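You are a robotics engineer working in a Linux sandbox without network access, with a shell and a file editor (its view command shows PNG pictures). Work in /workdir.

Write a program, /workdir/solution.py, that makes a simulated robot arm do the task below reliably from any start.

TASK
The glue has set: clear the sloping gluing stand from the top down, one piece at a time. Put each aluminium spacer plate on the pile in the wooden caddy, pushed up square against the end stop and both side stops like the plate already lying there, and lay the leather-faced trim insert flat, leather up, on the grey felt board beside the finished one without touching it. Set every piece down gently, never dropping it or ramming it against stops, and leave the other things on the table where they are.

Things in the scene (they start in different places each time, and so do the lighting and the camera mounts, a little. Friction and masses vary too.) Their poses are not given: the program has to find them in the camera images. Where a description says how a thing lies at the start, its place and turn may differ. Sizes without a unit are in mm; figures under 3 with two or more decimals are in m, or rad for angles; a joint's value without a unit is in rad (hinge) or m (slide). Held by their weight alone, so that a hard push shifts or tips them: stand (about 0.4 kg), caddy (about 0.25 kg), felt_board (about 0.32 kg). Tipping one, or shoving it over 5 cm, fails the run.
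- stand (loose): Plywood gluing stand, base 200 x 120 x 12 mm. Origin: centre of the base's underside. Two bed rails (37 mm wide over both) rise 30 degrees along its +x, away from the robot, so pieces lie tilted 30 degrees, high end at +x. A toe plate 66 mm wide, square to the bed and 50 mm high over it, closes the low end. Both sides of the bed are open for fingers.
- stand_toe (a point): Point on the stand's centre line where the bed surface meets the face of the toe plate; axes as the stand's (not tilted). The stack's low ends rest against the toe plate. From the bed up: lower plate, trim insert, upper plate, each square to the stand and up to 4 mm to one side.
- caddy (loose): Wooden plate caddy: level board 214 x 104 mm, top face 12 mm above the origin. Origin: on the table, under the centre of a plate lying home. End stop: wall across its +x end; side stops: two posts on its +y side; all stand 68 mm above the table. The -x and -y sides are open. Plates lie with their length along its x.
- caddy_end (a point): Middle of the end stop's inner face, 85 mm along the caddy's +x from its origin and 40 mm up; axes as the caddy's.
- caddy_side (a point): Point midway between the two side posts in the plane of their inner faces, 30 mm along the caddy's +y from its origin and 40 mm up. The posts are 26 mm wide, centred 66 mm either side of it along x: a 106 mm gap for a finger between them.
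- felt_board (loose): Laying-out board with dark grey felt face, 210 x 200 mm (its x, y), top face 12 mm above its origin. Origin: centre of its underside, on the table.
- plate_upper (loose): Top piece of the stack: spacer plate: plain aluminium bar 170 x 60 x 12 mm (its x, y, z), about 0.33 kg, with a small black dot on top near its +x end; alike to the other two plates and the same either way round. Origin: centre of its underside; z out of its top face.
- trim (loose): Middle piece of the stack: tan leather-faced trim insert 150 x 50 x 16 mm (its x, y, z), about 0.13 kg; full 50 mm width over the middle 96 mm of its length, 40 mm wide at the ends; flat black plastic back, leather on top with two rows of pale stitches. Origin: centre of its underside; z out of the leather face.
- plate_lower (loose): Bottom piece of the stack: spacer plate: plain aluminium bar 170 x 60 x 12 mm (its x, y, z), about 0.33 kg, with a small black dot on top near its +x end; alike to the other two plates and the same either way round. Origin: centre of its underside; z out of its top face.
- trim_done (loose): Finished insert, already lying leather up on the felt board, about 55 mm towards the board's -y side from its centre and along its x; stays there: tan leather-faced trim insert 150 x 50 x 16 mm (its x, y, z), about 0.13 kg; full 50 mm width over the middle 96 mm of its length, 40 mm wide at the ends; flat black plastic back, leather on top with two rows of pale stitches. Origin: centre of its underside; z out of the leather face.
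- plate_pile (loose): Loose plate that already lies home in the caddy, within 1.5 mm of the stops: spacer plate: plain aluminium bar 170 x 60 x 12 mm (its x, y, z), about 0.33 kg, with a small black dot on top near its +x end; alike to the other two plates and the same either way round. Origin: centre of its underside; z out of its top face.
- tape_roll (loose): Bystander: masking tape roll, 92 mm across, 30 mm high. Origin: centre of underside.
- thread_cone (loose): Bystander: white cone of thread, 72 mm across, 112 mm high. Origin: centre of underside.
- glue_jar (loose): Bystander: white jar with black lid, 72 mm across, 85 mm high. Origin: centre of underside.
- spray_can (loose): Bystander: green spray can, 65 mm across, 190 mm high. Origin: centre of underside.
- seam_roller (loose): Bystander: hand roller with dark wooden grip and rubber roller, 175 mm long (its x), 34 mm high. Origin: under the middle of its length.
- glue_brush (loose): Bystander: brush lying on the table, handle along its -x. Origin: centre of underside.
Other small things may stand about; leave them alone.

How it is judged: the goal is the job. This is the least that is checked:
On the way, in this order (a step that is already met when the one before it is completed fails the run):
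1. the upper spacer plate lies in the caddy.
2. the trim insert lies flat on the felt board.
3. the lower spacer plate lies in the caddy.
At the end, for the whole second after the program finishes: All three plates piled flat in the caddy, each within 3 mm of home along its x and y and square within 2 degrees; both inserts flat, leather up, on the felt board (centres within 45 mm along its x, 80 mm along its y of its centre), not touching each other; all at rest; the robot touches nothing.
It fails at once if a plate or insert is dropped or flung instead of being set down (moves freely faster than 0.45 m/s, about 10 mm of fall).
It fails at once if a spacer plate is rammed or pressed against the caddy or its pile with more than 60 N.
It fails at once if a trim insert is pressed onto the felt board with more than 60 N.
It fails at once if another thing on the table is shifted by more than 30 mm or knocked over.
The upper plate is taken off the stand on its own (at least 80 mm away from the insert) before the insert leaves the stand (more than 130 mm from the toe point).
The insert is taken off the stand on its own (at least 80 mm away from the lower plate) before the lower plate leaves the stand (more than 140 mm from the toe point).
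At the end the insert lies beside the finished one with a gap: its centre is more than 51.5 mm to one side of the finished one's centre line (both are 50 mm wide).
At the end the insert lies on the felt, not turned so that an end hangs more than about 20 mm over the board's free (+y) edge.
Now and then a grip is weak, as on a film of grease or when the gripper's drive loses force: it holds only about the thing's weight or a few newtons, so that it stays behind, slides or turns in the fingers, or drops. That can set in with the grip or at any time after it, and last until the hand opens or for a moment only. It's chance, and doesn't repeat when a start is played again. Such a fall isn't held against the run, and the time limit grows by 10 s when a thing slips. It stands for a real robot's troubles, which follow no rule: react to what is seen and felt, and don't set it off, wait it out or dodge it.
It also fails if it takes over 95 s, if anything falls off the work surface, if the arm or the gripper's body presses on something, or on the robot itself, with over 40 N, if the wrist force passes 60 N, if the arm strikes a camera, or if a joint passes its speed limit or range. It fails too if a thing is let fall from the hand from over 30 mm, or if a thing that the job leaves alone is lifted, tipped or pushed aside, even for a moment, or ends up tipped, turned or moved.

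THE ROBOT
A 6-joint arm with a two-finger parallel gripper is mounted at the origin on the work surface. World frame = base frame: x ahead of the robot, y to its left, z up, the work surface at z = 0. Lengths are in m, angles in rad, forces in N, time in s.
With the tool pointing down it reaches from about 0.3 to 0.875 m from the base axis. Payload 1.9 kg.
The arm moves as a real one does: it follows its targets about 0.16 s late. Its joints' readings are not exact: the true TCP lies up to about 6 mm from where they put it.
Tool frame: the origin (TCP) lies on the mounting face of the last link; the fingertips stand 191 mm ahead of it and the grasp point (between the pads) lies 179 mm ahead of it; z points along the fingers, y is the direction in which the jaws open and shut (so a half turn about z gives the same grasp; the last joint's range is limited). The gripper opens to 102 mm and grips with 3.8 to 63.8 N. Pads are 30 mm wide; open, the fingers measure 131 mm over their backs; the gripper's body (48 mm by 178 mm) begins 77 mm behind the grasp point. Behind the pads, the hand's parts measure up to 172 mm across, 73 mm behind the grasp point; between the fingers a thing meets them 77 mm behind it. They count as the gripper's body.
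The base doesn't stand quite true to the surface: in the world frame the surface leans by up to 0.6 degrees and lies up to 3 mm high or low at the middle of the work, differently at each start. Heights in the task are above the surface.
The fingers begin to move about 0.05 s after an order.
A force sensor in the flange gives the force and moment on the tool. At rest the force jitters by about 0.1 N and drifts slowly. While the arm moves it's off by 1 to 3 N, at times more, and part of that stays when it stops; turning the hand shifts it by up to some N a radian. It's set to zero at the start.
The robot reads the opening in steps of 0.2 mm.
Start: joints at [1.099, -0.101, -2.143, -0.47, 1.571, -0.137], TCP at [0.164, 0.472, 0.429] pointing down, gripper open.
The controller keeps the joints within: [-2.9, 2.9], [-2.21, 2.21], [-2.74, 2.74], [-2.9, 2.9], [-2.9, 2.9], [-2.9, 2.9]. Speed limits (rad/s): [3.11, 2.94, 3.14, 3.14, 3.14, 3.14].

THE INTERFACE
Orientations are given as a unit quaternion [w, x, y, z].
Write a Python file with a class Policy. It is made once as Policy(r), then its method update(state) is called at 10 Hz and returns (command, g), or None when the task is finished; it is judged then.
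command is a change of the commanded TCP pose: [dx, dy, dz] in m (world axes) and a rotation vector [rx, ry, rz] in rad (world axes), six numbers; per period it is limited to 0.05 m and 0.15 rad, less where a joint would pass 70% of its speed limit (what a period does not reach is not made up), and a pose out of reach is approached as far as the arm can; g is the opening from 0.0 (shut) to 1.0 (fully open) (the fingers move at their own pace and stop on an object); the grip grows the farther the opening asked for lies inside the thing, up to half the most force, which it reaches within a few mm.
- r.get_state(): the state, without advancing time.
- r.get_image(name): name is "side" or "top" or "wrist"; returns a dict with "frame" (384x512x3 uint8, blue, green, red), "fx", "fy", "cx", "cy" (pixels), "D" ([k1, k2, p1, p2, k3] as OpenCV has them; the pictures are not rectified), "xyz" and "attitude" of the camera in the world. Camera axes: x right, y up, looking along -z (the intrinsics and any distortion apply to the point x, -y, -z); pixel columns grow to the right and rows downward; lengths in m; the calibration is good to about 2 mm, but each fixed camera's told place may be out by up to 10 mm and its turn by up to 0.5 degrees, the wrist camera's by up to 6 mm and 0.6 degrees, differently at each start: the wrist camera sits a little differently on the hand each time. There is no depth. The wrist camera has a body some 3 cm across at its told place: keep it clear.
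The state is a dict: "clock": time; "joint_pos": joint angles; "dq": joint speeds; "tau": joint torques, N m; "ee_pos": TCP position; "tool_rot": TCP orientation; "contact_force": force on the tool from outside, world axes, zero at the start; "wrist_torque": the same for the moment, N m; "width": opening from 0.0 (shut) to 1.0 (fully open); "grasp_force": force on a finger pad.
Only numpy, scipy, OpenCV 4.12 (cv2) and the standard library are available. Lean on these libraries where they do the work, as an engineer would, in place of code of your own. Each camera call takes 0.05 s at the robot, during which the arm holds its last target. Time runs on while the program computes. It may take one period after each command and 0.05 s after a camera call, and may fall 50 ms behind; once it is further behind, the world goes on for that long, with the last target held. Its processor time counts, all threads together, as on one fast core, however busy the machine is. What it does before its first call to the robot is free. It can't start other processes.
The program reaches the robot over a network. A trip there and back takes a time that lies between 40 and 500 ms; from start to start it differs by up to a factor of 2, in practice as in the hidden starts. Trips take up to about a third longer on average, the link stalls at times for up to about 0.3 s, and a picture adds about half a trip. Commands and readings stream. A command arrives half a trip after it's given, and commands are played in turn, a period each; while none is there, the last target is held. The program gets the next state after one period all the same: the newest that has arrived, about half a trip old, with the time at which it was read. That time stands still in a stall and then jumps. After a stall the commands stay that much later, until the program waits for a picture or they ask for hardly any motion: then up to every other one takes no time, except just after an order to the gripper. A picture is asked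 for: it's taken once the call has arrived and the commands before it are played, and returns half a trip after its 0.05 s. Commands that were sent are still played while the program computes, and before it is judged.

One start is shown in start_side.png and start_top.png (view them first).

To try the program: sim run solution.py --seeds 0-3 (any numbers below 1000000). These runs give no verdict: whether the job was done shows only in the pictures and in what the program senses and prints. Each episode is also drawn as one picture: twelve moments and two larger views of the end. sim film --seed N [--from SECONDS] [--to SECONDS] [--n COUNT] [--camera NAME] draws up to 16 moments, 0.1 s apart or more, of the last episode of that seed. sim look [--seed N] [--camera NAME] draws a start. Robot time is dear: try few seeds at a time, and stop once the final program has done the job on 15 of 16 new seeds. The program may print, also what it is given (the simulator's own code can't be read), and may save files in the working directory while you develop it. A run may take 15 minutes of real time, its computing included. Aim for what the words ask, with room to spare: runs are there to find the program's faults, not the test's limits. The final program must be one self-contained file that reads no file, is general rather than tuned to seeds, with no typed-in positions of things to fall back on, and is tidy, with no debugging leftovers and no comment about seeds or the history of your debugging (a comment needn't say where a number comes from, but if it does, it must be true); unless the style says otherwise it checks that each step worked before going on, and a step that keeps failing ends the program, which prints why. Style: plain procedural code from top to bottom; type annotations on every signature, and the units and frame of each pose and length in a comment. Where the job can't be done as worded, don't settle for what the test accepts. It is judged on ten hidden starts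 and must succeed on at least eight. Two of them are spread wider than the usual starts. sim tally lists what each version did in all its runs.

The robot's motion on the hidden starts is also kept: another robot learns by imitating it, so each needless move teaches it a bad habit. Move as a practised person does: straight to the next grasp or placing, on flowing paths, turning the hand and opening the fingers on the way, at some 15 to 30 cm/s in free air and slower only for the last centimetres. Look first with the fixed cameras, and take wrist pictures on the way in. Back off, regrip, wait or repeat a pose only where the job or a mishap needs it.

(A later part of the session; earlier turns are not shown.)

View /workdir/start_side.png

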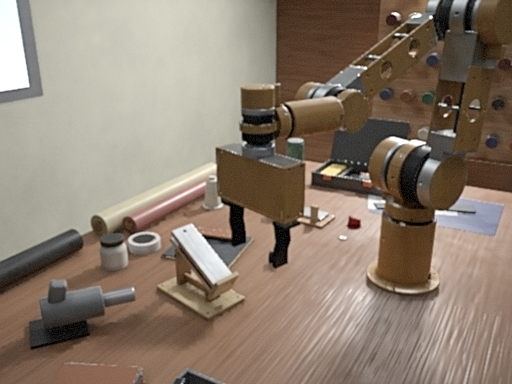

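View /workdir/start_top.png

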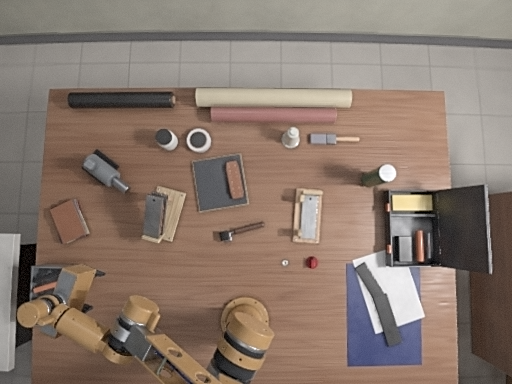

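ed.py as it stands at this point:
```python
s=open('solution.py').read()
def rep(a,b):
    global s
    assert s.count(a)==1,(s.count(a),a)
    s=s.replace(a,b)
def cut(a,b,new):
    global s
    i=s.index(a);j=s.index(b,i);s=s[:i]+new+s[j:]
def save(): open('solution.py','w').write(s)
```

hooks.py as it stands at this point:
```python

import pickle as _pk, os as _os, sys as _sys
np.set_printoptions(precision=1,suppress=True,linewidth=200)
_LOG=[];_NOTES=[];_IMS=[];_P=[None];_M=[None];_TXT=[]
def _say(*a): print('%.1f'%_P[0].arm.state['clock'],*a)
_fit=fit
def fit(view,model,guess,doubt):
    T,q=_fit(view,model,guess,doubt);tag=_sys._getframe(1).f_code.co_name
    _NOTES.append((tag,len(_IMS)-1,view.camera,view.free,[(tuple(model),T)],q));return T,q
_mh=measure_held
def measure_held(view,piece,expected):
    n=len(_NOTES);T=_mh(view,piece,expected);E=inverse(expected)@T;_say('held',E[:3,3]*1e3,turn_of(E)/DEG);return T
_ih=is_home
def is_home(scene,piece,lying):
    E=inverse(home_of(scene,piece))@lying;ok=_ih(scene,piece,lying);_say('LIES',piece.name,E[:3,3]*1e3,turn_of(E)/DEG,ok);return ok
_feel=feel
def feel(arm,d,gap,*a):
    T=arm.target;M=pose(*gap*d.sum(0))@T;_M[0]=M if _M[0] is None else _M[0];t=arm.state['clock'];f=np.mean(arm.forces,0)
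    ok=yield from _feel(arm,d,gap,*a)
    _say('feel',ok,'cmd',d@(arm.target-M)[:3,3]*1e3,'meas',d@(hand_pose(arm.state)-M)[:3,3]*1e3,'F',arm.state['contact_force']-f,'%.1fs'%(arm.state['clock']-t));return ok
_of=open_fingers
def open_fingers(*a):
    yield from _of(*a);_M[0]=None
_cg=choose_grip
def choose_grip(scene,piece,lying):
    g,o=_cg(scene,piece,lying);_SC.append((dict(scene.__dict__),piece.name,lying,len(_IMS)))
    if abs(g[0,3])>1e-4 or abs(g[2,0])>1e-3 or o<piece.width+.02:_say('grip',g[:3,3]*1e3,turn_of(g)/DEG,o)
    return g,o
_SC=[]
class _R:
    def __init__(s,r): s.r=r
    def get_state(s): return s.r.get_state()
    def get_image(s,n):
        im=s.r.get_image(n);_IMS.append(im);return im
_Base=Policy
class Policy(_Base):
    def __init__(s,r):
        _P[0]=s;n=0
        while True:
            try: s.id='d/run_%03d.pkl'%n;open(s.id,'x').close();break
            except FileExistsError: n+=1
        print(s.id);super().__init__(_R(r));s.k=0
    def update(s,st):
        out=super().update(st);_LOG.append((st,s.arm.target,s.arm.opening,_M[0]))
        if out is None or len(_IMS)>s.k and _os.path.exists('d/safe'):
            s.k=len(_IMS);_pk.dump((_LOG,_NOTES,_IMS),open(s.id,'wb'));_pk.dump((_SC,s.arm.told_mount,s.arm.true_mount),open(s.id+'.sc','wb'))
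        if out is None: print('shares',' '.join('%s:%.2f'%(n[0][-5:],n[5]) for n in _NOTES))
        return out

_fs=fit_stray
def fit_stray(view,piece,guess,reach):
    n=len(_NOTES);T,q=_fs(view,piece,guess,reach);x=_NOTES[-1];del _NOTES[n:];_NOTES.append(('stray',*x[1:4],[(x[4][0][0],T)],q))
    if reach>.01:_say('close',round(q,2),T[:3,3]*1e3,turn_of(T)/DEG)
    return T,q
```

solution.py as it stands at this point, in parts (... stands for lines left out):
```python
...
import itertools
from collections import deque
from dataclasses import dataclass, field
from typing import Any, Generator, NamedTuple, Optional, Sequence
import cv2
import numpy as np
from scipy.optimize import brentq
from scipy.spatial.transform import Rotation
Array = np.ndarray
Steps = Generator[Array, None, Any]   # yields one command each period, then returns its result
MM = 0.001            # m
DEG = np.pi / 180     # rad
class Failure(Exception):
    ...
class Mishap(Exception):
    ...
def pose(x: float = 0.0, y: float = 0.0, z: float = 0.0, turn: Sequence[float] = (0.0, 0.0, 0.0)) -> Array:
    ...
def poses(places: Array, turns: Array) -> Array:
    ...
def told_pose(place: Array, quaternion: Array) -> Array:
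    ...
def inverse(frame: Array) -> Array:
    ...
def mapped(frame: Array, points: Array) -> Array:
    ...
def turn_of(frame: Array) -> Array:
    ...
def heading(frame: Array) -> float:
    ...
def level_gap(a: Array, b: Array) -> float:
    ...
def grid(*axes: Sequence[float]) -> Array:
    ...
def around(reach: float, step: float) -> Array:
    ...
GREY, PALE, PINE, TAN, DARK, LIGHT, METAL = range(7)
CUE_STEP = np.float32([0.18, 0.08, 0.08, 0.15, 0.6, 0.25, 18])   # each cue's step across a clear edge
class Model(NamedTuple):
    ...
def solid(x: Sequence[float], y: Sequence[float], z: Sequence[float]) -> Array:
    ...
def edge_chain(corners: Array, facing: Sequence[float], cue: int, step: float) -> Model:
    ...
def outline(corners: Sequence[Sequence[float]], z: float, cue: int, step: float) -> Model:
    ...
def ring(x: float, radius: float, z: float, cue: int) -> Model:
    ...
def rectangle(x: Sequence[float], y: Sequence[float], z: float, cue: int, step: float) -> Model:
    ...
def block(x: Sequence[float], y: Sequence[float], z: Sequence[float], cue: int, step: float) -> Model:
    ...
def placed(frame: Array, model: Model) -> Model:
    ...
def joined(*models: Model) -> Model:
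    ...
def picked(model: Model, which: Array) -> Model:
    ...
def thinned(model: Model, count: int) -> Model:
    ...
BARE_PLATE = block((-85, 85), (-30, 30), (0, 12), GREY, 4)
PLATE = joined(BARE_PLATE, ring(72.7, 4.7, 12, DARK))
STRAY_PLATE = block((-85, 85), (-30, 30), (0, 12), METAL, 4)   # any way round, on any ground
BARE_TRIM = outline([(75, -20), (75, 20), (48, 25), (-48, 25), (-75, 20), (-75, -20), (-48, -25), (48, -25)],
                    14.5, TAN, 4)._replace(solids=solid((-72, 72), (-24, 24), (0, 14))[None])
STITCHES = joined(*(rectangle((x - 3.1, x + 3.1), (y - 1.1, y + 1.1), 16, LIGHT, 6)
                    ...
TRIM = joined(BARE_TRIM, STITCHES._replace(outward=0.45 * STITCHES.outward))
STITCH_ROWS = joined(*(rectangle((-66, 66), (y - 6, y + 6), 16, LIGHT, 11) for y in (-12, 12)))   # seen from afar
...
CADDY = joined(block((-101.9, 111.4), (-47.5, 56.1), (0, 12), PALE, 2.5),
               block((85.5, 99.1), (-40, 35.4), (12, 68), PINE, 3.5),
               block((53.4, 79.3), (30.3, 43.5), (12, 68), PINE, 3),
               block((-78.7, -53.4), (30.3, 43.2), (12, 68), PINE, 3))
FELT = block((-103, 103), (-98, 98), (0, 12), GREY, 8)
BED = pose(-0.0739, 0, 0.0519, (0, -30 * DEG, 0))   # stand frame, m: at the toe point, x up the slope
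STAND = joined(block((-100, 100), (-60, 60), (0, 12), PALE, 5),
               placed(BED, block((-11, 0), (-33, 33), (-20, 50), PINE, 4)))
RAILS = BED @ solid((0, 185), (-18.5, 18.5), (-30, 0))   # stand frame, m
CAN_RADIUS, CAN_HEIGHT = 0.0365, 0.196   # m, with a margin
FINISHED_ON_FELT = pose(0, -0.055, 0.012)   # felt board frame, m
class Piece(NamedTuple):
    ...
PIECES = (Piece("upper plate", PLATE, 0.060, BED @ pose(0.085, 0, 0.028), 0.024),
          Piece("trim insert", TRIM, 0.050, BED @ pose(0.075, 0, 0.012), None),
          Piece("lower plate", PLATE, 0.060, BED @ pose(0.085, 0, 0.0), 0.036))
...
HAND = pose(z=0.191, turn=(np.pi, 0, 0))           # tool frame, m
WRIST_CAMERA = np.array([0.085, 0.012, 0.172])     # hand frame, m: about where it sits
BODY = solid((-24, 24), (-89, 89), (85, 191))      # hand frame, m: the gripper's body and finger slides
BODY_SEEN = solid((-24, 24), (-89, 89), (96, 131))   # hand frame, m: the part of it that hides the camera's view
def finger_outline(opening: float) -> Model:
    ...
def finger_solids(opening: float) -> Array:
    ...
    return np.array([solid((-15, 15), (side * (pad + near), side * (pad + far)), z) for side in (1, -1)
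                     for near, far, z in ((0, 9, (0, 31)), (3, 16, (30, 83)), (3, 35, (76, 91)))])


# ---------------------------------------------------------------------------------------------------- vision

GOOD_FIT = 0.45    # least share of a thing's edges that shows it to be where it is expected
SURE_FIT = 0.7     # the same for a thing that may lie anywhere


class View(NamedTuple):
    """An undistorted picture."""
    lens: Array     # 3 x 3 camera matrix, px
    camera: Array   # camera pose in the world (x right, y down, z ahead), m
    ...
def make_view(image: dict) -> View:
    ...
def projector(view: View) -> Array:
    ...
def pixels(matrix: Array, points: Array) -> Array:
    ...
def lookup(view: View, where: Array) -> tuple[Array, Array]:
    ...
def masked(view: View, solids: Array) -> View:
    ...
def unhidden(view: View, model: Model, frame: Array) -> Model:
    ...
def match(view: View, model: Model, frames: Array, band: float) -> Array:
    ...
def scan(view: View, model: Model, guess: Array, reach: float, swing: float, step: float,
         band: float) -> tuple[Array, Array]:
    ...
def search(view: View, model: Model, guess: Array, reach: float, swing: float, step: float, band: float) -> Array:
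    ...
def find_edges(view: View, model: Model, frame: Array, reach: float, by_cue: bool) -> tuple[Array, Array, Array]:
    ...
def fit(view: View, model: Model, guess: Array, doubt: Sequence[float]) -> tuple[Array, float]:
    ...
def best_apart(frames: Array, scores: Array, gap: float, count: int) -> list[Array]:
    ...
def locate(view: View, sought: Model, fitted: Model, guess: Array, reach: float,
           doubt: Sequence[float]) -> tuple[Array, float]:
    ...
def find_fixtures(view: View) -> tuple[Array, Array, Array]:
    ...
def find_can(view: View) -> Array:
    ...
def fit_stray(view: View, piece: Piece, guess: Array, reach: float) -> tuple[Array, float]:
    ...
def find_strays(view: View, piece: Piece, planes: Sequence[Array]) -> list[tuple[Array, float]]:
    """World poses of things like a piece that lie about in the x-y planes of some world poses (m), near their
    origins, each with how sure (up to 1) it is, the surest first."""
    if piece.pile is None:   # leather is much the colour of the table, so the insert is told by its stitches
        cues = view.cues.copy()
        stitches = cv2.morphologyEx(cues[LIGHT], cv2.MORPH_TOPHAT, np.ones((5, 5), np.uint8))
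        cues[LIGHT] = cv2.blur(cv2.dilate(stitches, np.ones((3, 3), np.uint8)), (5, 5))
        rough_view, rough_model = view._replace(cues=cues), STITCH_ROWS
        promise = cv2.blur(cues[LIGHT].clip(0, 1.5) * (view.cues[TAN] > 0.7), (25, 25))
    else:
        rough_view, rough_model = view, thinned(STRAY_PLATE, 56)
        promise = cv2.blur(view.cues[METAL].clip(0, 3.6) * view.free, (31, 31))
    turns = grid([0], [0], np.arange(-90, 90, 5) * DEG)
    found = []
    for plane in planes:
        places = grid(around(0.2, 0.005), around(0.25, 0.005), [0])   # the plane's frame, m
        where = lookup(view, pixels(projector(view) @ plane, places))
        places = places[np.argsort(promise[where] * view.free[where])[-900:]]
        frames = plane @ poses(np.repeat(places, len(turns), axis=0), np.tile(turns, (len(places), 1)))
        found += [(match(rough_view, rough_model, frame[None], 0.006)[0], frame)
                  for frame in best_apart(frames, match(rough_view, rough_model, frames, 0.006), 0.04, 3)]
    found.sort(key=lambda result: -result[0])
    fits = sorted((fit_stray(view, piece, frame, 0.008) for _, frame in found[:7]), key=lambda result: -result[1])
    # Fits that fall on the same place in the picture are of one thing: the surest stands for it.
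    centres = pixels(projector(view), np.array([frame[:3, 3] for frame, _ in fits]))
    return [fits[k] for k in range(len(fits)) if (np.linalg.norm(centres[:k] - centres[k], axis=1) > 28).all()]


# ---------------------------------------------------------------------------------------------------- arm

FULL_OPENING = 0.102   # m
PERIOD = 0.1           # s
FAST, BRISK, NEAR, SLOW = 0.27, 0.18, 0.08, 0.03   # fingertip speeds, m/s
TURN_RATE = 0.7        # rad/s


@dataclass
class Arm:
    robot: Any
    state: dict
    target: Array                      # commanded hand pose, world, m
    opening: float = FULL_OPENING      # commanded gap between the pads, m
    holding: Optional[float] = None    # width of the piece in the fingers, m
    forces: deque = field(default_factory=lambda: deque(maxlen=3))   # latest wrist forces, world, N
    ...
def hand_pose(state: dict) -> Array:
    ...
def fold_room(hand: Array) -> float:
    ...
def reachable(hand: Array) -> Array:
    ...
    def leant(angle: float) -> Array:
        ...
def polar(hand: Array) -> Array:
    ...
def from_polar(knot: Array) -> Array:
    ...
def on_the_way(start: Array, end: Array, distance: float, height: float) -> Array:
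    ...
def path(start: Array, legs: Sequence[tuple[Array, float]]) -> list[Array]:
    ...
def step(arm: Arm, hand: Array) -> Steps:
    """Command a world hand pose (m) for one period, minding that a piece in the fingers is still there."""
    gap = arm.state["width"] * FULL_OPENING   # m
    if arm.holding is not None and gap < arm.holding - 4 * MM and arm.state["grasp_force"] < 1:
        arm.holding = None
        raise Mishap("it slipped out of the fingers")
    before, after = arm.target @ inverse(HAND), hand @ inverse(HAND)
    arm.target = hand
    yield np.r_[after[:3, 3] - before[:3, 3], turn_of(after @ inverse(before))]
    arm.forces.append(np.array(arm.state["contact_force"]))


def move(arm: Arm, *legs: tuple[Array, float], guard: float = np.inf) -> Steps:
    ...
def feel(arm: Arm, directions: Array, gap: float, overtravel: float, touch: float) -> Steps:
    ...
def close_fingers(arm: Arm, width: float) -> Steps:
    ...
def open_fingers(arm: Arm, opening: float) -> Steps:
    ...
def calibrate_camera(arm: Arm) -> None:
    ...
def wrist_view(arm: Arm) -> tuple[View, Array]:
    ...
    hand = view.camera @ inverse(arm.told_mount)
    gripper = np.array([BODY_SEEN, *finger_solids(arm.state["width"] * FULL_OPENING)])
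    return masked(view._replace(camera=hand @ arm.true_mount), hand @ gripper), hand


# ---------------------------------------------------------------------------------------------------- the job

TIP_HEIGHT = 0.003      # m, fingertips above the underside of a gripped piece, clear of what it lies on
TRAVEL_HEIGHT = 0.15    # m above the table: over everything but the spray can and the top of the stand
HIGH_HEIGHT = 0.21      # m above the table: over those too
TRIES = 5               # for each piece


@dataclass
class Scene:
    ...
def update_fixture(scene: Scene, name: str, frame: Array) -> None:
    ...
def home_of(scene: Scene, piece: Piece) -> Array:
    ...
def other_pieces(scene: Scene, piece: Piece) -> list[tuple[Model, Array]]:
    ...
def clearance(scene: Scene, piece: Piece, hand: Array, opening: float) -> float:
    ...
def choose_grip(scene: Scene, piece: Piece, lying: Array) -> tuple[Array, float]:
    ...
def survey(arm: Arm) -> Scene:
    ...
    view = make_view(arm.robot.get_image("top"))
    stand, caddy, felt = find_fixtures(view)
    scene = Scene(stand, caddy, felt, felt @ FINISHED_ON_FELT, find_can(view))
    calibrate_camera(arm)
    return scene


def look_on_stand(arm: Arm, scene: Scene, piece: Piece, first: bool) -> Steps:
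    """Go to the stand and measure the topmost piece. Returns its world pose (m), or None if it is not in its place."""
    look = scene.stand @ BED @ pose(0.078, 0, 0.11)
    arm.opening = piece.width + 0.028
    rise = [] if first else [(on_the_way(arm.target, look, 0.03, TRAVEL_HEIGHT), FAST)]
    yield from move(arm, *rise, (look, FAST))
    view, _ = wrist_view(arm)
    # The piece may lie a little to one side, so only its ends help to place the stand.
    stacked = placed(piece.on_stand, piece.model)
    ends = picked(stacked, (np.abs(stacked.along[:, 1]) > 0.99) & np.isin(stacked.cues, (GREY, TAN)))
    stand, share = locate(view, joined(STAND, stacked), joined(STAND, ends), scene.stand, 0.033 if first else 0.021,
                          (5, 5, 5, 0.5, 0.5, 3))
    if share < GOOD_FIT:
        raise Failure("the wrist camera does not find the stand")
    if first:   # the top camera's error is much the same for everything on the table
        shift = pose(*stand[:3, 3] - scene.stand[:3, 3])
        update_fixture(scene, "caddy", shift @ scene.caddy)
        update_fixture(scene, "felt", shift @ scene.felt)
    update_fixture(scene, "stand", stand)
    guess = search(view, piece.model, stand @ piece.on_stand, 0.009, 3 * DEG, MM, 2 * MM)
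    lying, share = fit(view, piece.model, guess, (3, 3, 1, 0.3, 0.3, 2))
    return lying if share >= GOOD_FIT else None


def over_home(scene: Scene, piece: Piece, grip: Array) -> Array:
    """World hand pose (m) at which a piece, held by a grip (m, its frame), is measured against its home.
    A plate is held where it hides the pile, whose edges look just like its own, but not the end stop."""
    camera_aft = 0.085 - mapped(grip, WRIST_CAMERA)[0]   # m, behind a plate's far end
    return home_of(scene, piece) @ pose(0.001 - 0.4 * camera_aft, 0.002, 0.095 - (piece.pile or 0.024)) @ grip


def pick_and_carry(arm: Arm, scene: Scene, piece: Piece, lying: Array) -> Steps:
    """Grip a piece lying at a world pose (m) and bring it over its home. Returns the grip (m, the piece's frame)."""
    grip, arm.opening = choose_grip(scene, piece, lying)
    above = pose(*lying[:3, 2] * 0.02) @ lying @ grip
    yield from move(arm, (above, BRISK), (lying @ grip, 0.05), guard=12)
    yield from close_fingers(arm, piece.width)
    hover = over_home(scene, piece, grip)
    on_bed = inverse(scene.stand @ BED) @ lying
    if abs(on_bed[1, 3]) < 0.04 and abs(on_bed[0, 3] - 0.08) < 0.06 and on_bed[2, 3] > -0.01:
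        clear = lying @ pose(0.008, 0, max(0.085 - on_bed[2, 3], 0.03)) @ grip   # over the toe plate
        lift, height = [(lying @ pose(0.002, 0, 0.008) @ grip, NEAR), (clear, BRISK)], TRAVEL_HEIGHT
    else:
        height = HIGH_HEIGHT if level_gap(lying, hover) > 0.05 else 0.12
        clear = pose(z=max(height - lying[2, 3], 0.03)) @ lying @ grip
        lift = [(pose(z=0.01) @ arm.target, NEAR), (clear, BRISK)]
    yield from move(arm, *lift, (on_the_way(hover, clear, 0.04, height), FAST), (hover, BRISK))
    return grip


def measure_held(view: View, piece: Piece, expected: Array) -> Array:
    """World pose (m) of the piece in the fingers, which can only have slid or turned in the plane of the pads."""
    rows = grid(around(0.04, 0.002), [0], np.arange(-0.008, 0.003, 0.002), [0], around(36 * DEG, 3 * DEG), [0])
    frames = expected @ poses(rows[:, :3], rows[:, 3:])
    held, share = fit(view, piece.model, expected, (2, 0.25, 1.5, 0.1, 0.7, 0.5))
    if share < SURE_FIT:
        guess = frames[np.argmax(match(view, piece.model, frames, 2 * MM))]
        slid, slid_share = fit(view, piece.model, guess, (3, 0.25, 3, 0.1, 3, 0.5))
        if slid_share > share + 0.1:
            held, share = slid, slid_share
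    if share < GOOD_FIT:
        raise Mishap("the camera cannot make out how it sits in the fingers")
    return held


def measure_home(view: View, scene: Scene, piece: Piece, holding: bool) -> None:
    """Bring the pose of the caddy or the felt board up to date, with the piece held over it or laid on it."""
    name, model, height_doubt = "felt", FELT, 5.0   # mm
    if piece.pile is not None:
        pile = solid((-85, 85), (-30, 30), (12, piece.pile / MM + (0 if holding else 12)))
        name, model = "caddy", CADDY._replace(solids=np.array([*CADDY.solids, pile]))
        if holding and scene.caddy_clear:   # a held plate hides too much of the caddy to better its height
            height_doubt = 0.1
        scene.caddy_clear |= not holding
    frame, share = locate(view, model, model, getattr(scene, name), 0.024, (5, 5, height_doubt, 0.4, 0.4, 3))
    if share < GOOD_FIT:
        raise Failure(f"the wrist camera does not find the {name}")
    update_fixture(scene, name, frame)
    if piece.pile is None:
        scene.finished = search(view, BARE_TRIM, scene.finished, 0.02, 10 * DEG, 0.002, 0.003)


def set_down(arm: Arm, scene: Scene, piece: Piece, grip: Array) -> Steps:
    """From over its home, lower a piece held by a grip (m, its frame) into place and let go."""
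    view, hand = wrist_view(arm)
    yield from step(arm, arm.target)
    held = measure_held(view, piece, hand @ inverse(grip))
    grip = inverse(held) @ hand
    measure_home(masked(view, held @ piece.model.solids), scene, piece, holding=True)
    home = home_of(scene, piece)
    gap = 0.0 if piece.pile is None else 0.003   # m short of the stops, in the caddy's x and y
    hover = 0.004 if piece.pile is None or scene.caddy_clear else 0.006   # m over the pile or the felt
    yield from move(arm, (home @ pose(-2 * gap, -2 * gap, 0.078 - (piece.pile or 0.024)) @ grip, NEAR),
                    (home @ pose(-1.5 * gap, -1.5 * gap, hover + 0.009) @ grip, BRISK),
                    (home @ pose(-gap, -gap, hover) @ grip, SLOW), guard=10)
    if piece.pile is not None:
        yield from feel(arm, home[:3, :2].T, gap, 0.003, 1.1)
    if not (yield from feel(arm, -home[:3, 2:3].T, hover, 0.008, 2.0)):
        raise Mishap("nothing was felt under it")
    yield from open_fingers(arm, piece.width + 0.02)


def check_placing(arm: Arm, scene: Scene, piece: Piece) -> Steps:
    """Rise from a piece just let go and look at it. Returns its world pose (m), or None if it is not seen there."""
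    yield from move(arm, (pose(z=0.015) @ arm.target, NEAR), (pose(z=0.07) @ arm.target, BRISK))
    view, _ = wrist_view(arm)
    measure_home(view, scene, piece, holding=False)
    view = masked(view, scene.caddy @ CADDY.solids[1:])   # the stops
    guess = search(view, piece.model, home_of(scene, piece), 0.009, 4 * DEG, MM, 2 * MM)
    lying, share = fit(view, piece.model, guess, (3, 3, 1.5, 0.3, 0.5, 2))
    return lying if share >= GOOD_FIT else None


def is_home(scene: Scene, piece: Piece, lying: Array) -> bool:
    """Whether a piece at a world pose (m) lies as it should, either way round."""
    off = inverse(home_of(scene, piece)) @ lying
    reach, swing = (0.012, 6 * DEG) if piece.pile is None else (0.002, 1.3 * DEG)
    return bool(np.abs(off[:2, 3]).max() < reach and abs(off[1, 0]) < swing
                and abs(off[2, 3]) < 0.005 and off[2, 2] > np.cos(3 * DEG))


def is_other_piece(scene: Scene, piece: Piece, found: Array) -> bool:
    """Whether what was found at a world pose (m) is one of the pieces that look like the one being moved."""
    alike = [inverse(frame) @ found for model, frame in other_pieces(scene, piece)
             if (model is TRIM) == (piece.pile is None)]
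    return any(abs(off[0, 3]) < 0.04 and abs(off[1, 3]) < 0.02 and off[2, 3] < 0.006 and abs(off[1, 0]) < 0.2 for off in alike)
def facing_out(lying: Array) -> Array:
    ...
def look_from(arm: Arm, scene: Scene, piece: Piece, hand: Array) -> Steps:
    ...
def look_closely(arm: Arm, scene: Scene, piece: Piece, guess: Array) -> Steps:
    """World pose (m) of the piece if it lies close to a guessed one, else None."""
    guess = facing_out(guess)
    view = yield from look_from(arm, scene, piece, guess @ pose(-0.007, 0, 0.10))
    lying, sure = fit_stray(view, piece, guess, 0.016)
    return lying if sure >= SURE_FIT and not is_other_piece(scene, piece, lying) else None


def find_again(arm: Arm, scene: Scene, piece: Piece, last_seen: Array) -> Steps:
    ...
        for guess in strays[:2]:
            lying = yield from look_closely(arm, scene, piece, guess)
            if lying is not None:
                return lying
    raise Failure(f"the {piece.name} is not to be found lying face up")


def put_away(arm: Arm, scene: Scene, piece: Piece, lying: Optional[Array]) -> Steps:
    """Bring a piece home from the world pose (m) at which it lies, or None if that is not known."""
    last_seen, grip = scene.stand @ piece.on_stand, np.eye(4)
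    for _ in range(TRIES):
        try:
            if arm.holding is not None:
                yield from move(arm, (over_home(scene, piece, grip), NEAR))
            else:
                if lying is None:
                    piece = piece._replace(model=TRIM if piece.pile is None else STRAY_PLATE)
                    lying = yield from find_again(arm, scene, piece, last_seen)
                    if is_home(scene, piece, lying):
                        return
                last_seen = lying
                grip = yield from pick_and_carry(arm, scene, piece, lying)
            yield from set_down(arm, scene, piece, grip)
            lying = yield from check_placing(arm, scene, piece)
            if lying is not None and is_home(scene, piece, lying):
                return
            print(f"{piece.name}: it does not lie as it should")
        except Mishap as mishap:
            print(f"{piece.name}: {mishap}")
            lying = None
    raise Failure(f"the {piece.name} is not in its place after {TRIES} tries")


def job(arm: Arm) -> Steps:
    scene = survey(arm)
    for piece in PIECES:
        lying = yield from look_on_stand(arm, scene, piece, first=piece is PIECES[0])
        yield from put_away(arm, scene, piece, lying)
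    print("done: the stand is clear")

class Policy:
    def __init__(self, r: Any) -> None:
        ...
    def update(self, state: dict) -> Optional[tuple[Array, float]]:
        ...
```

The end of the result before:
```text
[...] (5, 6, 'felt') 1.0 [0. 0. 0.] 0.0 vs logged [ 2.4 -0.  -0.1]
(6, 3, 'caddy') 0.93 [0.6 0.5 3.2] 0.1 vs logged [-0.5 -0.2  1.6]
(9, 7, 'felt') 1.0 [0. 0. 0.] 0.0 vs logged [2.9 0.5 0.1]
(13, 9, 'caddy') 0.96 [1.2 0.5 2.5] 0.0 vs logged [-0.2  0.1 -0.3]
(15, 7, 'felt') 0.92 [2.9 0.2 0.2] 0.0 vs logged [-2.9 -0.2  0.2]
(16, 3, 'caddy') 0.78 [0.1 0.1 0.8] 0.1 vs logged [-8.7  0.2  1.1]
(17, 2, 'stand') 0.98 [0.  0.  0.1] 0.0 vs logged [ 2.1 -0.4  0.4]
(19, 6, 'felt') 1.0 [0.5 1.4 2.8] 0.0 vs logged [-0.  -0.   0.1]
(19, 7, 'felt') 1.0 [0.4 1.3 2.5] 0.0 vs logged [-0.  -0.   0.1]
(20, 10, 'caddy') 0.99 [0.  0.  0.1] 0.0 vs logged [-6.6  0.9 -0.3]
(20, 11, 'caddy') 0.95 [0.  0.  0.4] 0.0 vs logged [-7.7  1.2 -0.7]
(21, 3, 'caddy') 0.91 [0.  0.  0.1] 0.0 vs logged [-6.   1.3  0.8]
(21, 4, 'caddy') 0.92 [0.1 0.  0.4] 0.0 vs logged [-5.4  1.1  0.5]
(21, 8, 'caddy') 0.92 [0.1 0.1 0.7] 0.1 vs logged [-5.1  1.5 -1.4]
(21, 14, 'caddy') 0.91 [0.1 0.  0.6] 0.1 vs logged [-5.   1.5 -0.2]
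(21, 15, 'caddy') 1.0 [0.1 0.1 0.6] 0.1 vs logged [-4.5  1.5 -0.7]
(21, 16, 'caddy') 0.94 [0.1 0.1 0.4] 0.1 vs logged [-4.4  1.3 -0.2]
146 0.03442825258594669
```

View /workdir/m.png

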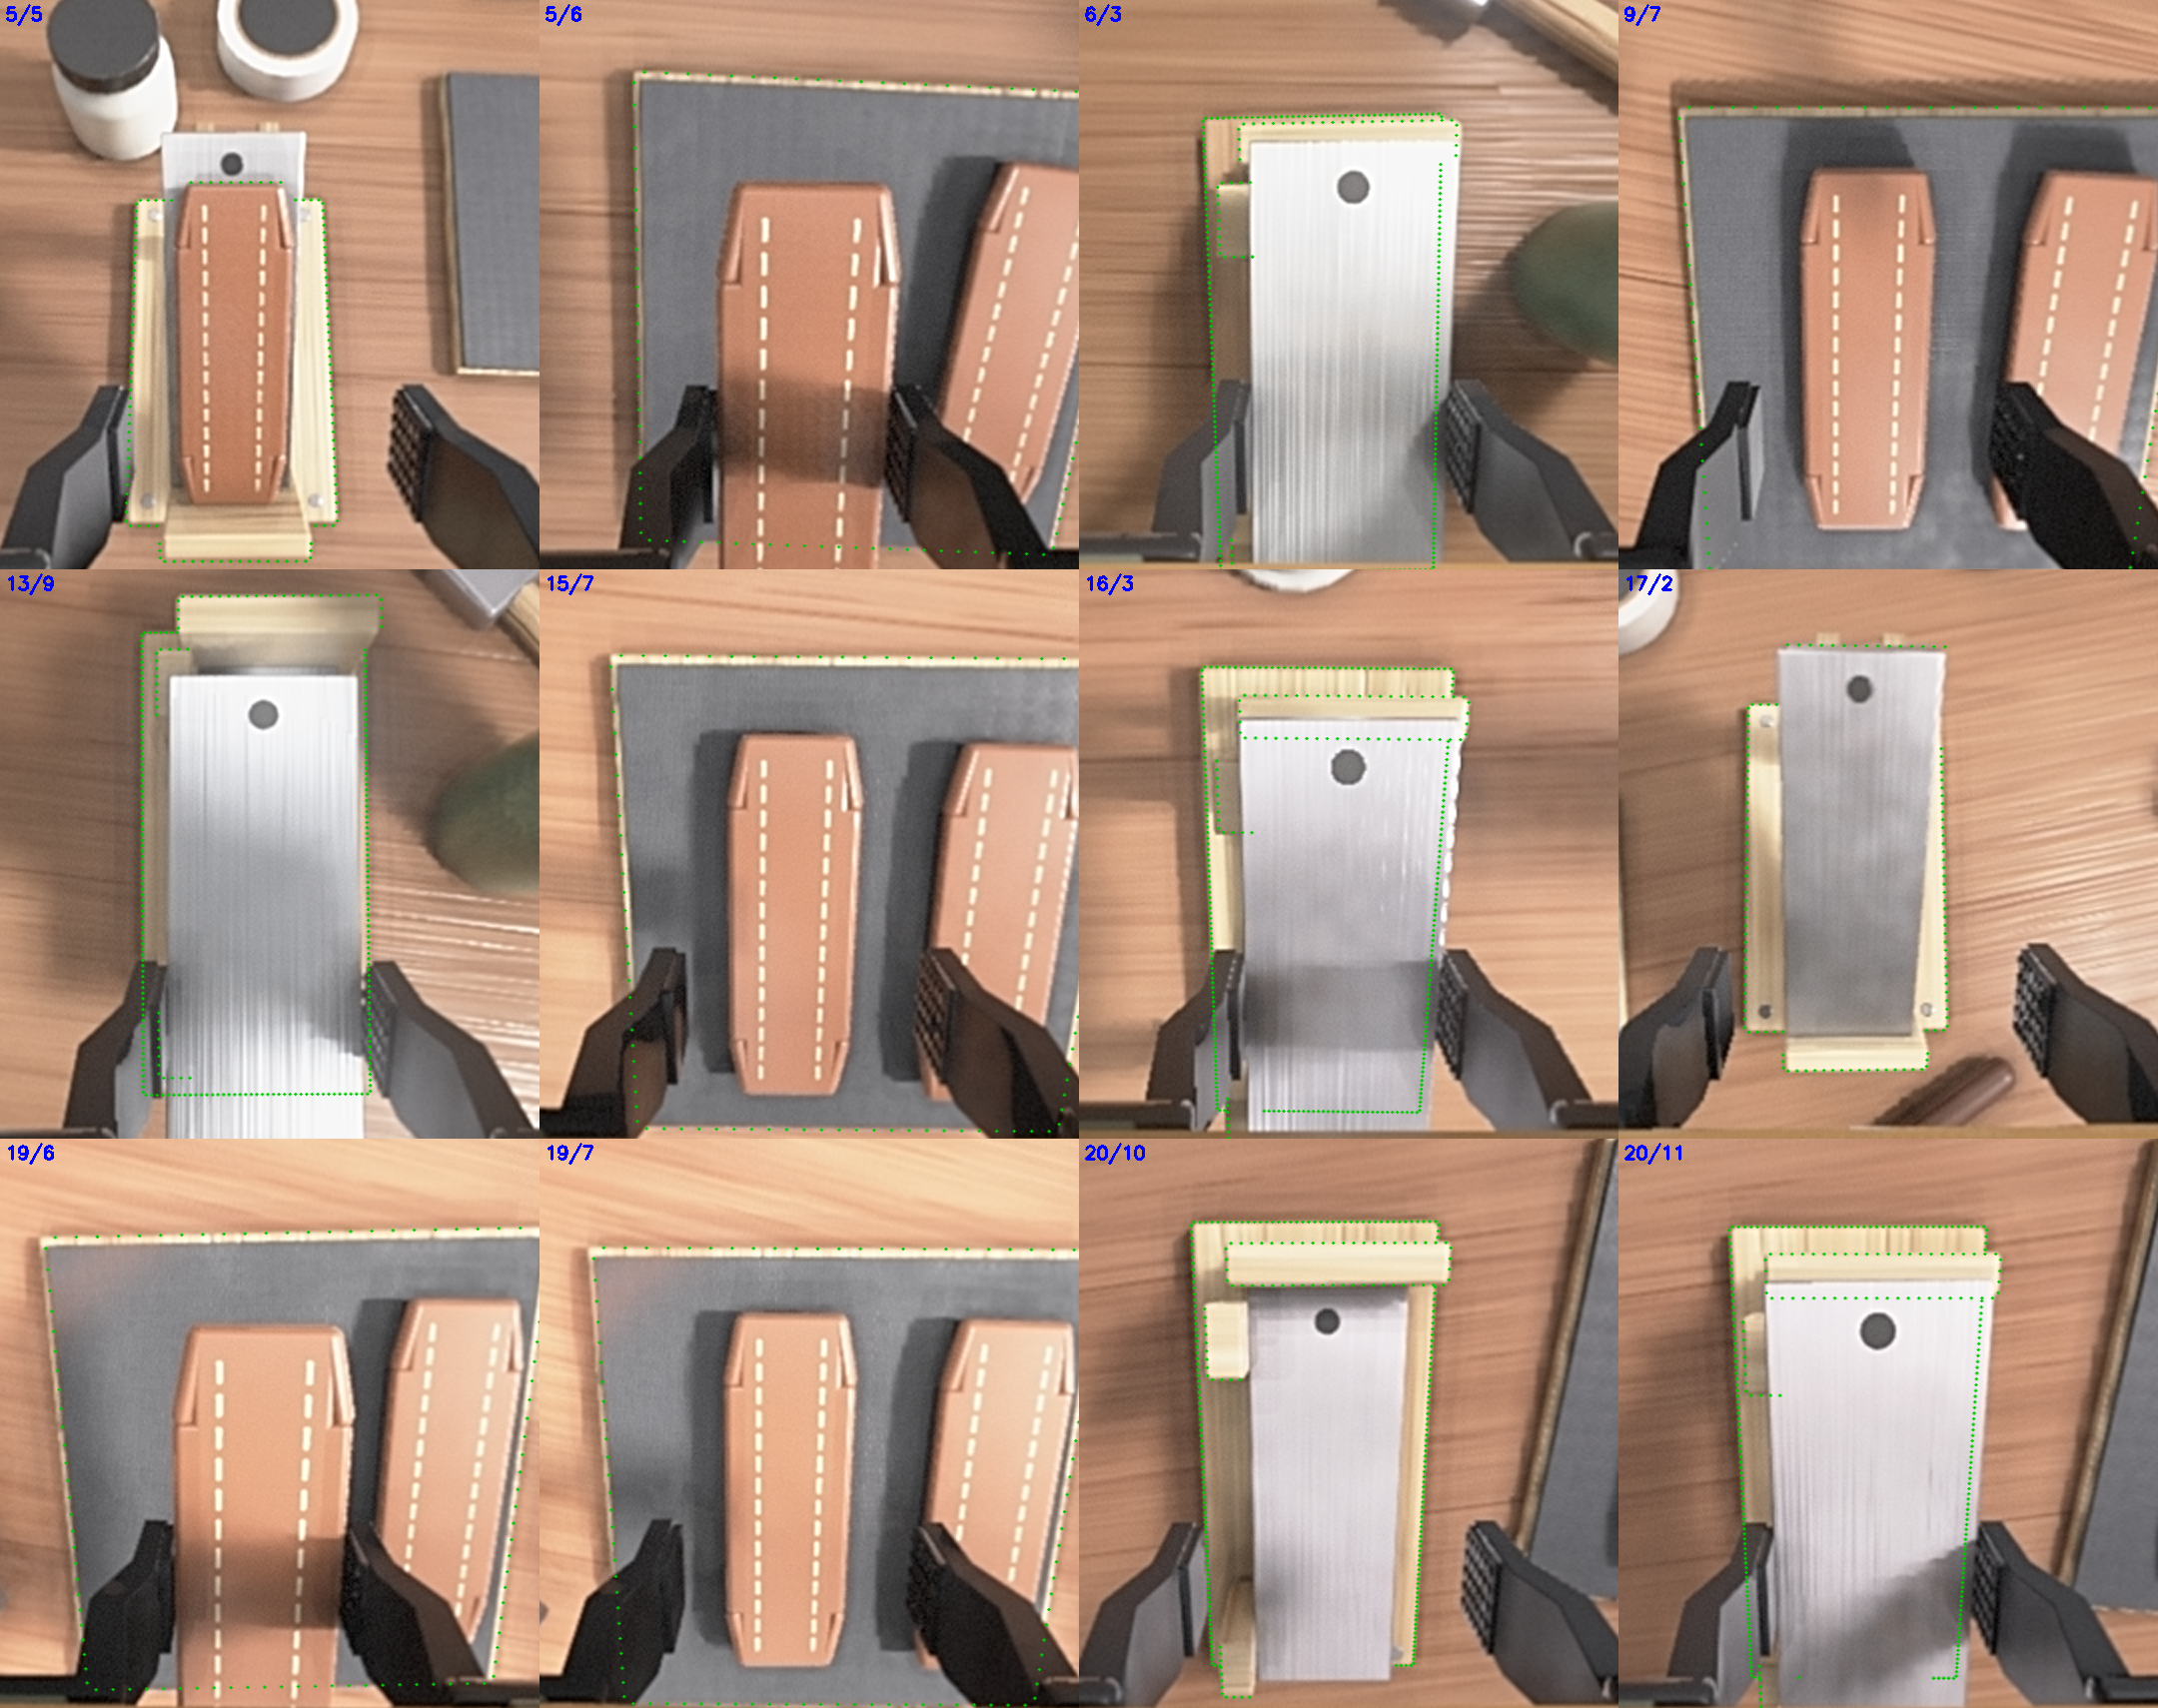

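```bash
cd /workdir; python3 - <<'E'
from ed import *
rep("TIP_HEIGHT = 0.003      #","TIP_HEIGHT = 0.0025     #")
rep("    forces: deque","    grip: Optional[Array] = None       # hand pose in that piece's frame, m\n    forces: deque")
cut("def look_on_stand(","def over_home",'''def look_on_stand(arm: Arm, scene: Scene, piece: Piece, first: bool) -> Steps:
    """Go to the stand and measure the topmost piece. Returns its world pose (m), or None if it is not in its place."""
    look = scene.stand @ BED @ pose(0.078, 0, 0.11)
    arm.opening = piece.width + 0.028
    rise = [] if first else [(on_the_way(arm.target, look, 0.03, TRAVEL_HEIGHT), FAST)]
    yield from move(arm, *rise, (look, FAST))
    # The piece may lie a little to one side, so only its ends help to place the stand.
    stacked = placed(piece.on_stand, piece.model)
    ends = picked(stacked, (np.abs(stacked.along[:, 1]) > 0.99) & np.isin(stacked.cues, (GREY, TAN)))
    doubt = (5, 5, 5, 0.5, 0.5, 3)
    view, _ = wrist_view(arm)
    stand, share = locate(view, joined(STAND, stacked), joined(STAND, ends), scene.stand, 0.033 if first else 0.021, doubt)
    if share < GOOD_FIT:   # from farther off, and without counting on the piece
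        yield from move(arm, (look @ pose(z=0.05), BRISK))
        view, _ = wrist_view(arm)
        stand, share = locate(view, STAND, STAND, scene.stand, 0.051, doubt)
    if share < GOOD_FIT:
        raise Failure("the wrist camera does not find the stand")
    if first:   # the top camera's error is much the same for everything on the table
        shift = pose(*stand[:3, 3] - scene.stand[:3, 3])
        update_fixture(scene, "caddy", shift @ scene.caddy)
        update_fixture(scene, "felt", shift @ scene.felt)
    update_fixture(scene, "stand", stand)
    guess = search(view, piece.model, stand @ piece.on_stand, 0.009, 3 * DEG, MM, 2 * MM)
    lying, share = fit(view, piece.model, guess, (3, 3, 1, 0.3, 0.3, 2))
    return lying if share >= GOOD_FIT else None


''')
rep('''and bring it over its home. Returns the grip (m, the piece's frame)."""''','''and bring it over its home."""''')
rep("    yield from close_fingers(arm, piece.width)\n","    yield from close_fingers(arm, piece.width)\n    arm.grip = grip\n")
rep("(hover, BRISK))\n    return grip\n","(hover, BRISK))\n")
cut("def measure_held(","def is_home",'''def measure_held(view: View, piece: Piece, expected: Array) -> Array:
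    """World pose (m) of the piece in the fingers, which can only have slid or turned in the plane of the pads."""
    held, share = fit(view, piece.model, expected, (2, 0.25, 1.5, 0.1, 0.7, 0.5))
    if share < SURE_FIT:
        rows = grid(around(0.04, 0.002), [0], around(0.008, 0.002), [0], around(36 * DEG, 3 * DEG), [0])
        frames = expected @ poses(rows[:, :3], rows[:, 3:])
        guess = frames[np.argmax(match(view, thinned(piece.model, 140), frames, 2 * MM))]
        slid, slid_share = fit(view, piece.model, guess, (3, 0.25, 3, 0.1, 3, 0.5))
        if slid_share > share + 0.1:
            held, share = slid, slid_share
    if share < GOOD_FIT:
        raise Mishap("the camera cannot make out how it sits in the fingers")
    return held


def measure_home(view: View, scene: Scene, piece: Piece, holding: bool) -> bool:
    """Bring the pose of the caddy or the felt board up to date, with the piece held over it or lying there.
    Returns whether it was found."""
    name, model, height_doubt = "felt", FELT, 5.0   # mm
    if piece.pile is not None:
        pile = solid((-85, 85), (-30, 30), (12, piece.pile / MM + (0 if holding else 12)))
        name, model = "caddy", CADDY._replace(solids=np.array([*CADDY.solids, pile]))
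        if holding and scene.caddy_clear:   # a held plate hides too much of the caddy to better its height
            height_doubt = 0.1
    frame, share = locate(view, model, model, getattr(scene, name), 0.024, (5, 5, height_doubt, 0.4, 0.4, 3))
    if share < GOOD_FIT and not holding or share < CLEAR_FIT and name == "caddy":
        frame, share = locate(view, model, model, getattr(scene, name), 0.045, (5, 5, 5, 0.4, 0.4, 3))
    if share < (CLEAR_FIT if name == "caddy" else GOOD_FIT):
        return False
    update_fixture(scene, name, frame)
    if piece.pile is None:
        scene.finished = search(view, BARE_TRIM, scene.finished, 0.02, 10 * DEG, 0.002, 0.003)
    else:
        scene.caddy_clear |= not holding
    return True


def set_down(arm: Arm, scene: Scene, piece: Piece) -> Steps:
    """From over its home, lower the held piece into place and let go: a plate first meets the stops, then the pile."""
    view, hand = wrist_view(arm)
    check_hold(arm)
    held = measure_held(view, piece, hand @ inverse(arm.grip))
    arm.grip = grip = inverse(held) @ hand
    if not measure_home(masked(view, held @ piece.model.solids), scene, piece, holding=True):
        raise Mishap("the camera cannot make out where it is to go")
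    home = home_of(scene, piece)
    gap = 0.0 if piece.pile is None else 0.003                             # m short of the stops, in x and in y
    hover = 0.004 if piece.pile is None or scene.caddy_clear else 0.006    # m over the pile or the felt
    yield from move(arm, (home @ pose(-2 * gap, -2 * gap, 0.078 - (piece.pile or 0.024)) @ grip, NEAR),
                    (home @ pose(-1.5 * gap, -1.5 * gap, hover + 0.009) @ grip, 0.14),
                    (home @ pose(-gap, -gap, hover) @ grip, SLOW), guard=10)
    if piece.pile is not None:   # a light caddy may yield without being felt; check_placing has the last word
        yield from feel(arm, home[:3, :2].T, gap, 0.003, 1.1)
    if not (yield from feel(arm, -home[:3, 2:3].T, hover, 0.008, 2.0)):
        raise Mishap("nothing was felt under it")
    yield from open_fingers(arm, piece.width + 0.02)


def check_placing(arm: Arm, scene: Scene, piece: Piece) -> Steps:
    """Rise from a piece just let go and look at it. Returns its world pose (m), or None if it is not seen there."""
    yield from move(arm, (pose(z=0.015) @ arm.target, NEAR), (pose(z=0.07) @ arm.target, BRISK))
    view, _ = wrist_view(arm)
    if not measure_home(view, scene, piece, holding=False):
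        return None
    view = masked(view, scene.caddy @ CADDY.solids[1:])   # the stops
    guess = search(view, piece.model, home_of(scene, piece), 0.009, 4 * DEG, MM, 2 * MM)
    lying, share = fit(view, piece.model, guess, (3, 3, 1.5, 0.3, 0.5, 2))
    return lying if share >= GOOD_FIT else None


''')
rep('''    if share < GOOD_FIT and not holding or share < CLEAR_FIT and name == "caddy":
''','''    if share < CLEAR_FIT:
''')
rep('''    if share < (CLEAR_FIT if name == "caddy" else GOOD_FIT):''','''    if share < CLEAR_FIT:''')
rep("SURE_FIT = 0.7 ","CLEAR_FIT = 0.55   # the same for a fixture that a piece is to be lowered into\nSURE_FIT = 0.7 ")
cut("def step(","    before, after = arm.target",'''def check_hold(arm: Arm) -> None:
    """Notice when the fingers have closed past the piece that they held."""
    gap = arm.state["width"] * FULL_OPENING   # m
    if arm.holding is not None and gap < arm.holding - 4 * MM and arm.state["grasp_force"] < 1:
        arm.holding = None
        raise Mishap("it slipped out of the fingers")


def step(arm: Arm, hand: Array) -> Steps:
    """Command a world hand pose (m) for one period."""
    check_hold(arm)
''')
rep("    lying, sure = fit_stray(view, piece, guess, 0.016)\n","""    if level_gap(guess, home_of(scene, piece)) < 0.05:
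        measure_home(view, scene, piece, holding=False)
    lying, sure = fit_stray(view, piece, guess, 0.016)
""")
cut("def put_away(","def job",'''def put_away(arm: Arm, scene: Scene, piece: Piece, lying: Optional[Array]) -> Steps:
    """Bring a piece home from the world pose (m) at which it lies, or None if that is not known."""
    last_seen = scene.stand @ piece.on_stand
    for attempt in range(TRIES):
        try:
            if arm.holding is not None:   # it is still in the fingers: take a fresh look, from farther back
                back = pose(*home_of(scene, piece)[:3, 0] * -0.02 * (attempt % 2))
                yield from move(arm, (pose(z=0.02) @ arm.target, NEAR), (back @ over_home(scene, piece, arm.grip), BRISK))
            else:
                if lying is None:
                    piece = piece._replace(model=TRIM if piece.pile is None else STRAY_PLATE)
                    lying = yield from find_again(arm, scene, piece, last_seen)
                    if is_home(scene, piece, lying):
                        return
                last_seen = lying
                yield from pick_and_carry(arm, scene, piece, lying)
            yield from set_down(arm, scene, piece)
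            lying = yield from check_placing(arm, scene, piece)
            if lying is not None and is_home(scene, piece, lying):
                return
            print(f"{piece.name}: it does not lie as it should")
        except Mishap as mishap:
            print(f"{piece.name}: {mishap}")
            lying = None
    raise Failure(f"the {piece.name} is not in its place after {TRIES} tries")


''')
save()
h=open('hooks.py').read()
h=h.replace("    _NOTES.append((tag,len","    if tag in('locate','<listcomp>'):return T,q\n    _NOTES.append((tag,len",1)
h+='''
_loc=locate
def locate(view,a,b,*r):
    T,q=_loc(view,a,b,*r);_NOTES.append((_sys._getframe(1).f_code.co_name,len(_IMS)-1,view.camera,view.free,[(tuple(b),T)],q));return T,q
'''
open('hooks.py','w').write(h)
E
cat solution.py hooks.py > dev.py; sim run dev.py --seeds 203-205,8 | grep -v drawn
```

```text
seed 203: ran (38.56 s, 0.81 s of it while the program computed)
  peaks (forces smoothed over 0.04 s; joint_speed as a share of its limit): {'wrist_N': 7.81, 'joint_speed': 0.2}
  printed:
    d/run_024.pkl
    8.7 held [-1.8 -0.1  0.6] [ 0.  -0.2 -0.1]
    11.1 feel True cmd [-0.1  2.3] meas [0.4 1. ] F [-1.8 -1.1  0.3] 1.2s
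    11.8 feel True cmd [-0.3] meas [-2.4] F [0.9 0.  2.6] 0.6s
    13.6 LIES upper plate [-0.2  0.1 -0.8] [-0.  -0.3 -0. ] True
    21.1 held [-0.6 -0.1 -0.2] [ 0.  -0.2  0.1]
    23.6 feel True cmd [2.4] meas [0.5] F [-0.4 -0.3  2.1] 1.3s
    25.1 LIES trim insert [ 1.5  0.4 -0.1] [ 0.  -0.2  0.1] True
    32.5 held [-0.9 -0.1  0.1] [ 0.  -0.2  0.1]
    34.7 feel True cmd [0.2 1.6] meas [0.5 0.5] F [-1.3 -1.3 -0.1] 1.0s
    35.6 feel True cmd [1.] meas [-0.9] F [-0.3  0.   3. ] 0.9s
    37.1 LIES lower plate [-0.4  0.3 -0.4] [-0.  -0.1 -0.2] True
    done: the stand is clear
    shares amera:0.99 stand:0.98 stand:1.00 _held:1.00 _home:0.78 _home:0.94 acing:1.00 stand:0.96 stand:0.98 _held:1.00 _home:0.96 _home:0.94 acing:0.99 stand:1.00 stand:1.00 _held:1.00 _home:0.86 _home:0.82 acing:1.00
seed 204: ran (36.97 s, 0.99 s of it while the program computed)
  peaks (forces smoothed over 0.04 s; joint_speed as a share of its limit): {'wrist_N': 9.45, 'joint_speed': 0.28}
  printed:
    d/run_023.pkl
    7.5 held [-0.6  0.1 -0.7] [-0.  -0.1  0.2]
    10.0 feel True cmd [2.7 1.3] meas [1.8 1.4] F [-1.3 -0.4  0.8] 1.3s
    11.1 feel True cmd [0.7] meas [-1.7] F [-1.2  0.8  4.6] 1.0s
    12.7 LIES upper plate [-0.5  0.4 -1.3] [ 0.   0.1 -0.3] True
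    19.7 held [-0.   0.  -0.1] [ 0.  -0.1  0.2]
    22.2 feel True cmd [2.1] meas [0.1] F [-0.3  0.4  2.4] 1.2s
    23.7 LIES trim insert [ 0.6  0.7 -0.3] [ 0.  -0.2 -0.1] True
    30.7 held [-0.6  0.1 -2.5] [0.  0.1 0. ]
    32.7 feel True cmd [1.3 0.9] meas [0.5 0.1] F [-2.  -1.7  0.6] 0.9s
    34.0 feel True cmd [2.4] meas [0.3] F [-1.6  1.2  4.1] 1.3s
    35.5 LIES lower plate [-0.5  0.4 -1. ] [ 0.   0.1 -0.3] True
    done: the stand is clear
    shares amera:0.92 stand:1.00 stand:1.00 _held:1.00 _home:0.98 _home:0.99 acing:1.00 stand:0.98 stand:0.99 _held:1.00 _home:1.00 _home:1.00 acing:0.99 stand:0.98 stand:1.00 _held:0.91 _home:0.97 _home:0.99 acing:1.00
seed 205: ran (36.65 s, 0.78 s of it while the program computed)
  peaks (forces smoothed over 0.04 s; joint_speed as a share of its limit): {'wrist_N': 6.39, 'joint_speed': 0.31}
  printed:
    d/run_022.pkl
    8.3 held [-0.9 -0.1 -0.8] [-0.   0.   0.2]
    10.8 feel True cmd [0.9 2.3] meas [1.1 1.1] F [-0.8 -1.3 -0.7] 1.2s
    11.4 feel True cmd [-0.3] meas [-1.9] F [ 0.3 -1.2  3.6] 0.6s
    12.8 LIES upper plate [-0.   0.2 -0.1] [ 0.  -0.2 -0. ] True
    19.9 held [-0.5 -0.1 -0.1] [0.  0.1 0.1]
    22.4 feel True cmd [2.1] meas [0.6] F [ 0.  -0.7  2.2] 1.2s
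    23.9 LIES trim insert [ 0.4  0.5 -0.5] [ 0.  -0.3  0. ] True
    31.0 held [-0.8 -0.1 -0.5] [-0.  -0.   0.2]
    33.1 feel True cmd [1.3 1.3] meas [0.3 0.2] F [-2.1 -1.8  1.1] 0.9s
    33.8 feel True cmd [0.3] meas [-1.] F [-1.7 -0.3  3.8] 0.7s
    35.2 LIES lower plate [-0.1  0.2 -0. ] [-0.  -0.2 -0. ] True
    done: the stand is clear
    shares amera:0.94 stand:0.96 stand:1.00 _held:1.00 _home:0.94 _home:0.98 acing:1.00 stand:0.92 stand:0.98 _held:0.99 _home:1.00 _home:1.00 acing:0.97 stand:1.00 stand:1.00 _held:1.00 _home:0.99 _home:0.95 acing:1.00
seed 8: ran (38.65 s, 0.72 s of it while the program computed)
  peaks (forces smoothed over 0.04 s; joint_speed as a share of its limit): {'wrist_N': 10.35, 'joint_speed': 0.24}
  printed:
    d/run_025.pkl
    9.0 held [-0.5 -0.1 -1.1] [ 0.  -0.1  0.1]
    11.3 feel True cmd [0.6 1.6] meas [0.9 0.9] F [-0.4 -1.4 -0.2] 1.1s
    12.0 feel True cmd [0.] meas [-2.] F [-0.9 -0.1  5.7] 0.7s
    13.5 LIES upper plate [-0.2  0.3  0. ] [ 0.  -0.3  0. ] True
    21.3 held [-0.6 -0.  -0.3] [ 0.  -0.1  0. ]
    23.7 feel True cmd [2.4] meas [0.5] F [-0.8 -0.4  4.3] 1.3s
    25.1 LIES trim insert [ 0.4  0.6 -0.3] [ 0.  0. -0.] True
    33.1 held [-0.6 -0.1 -0.8] [ 0. -0. -0.]
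    35.2 feel True cmd [0.6 1.3] meas [0.5 0.2] F [-1.9 -1.7 -0.2] 0.9s
    35.8 feel True cmd [-0.] meas [-1.8] F [-0.3 -1.2  4.2] 0.6s
    37.2 LIES lower plate [-0.4  0.1  0.2] [-0.  -0.2  0. ] True
    done: the stand is clear
    shares amera:0.95 stand:0.98 stand:0.98 _held:1.00 _home:0.92 _home:0.98 acing:1.00 stand:0.91 stand:0.99 _held:1.00 _home:1.00 _home:1.00 acing:1.00 stand:0.98 stand:1.00 _held:1.00 _home:1.00 _home:1.00 acing:1.00
4 run
```

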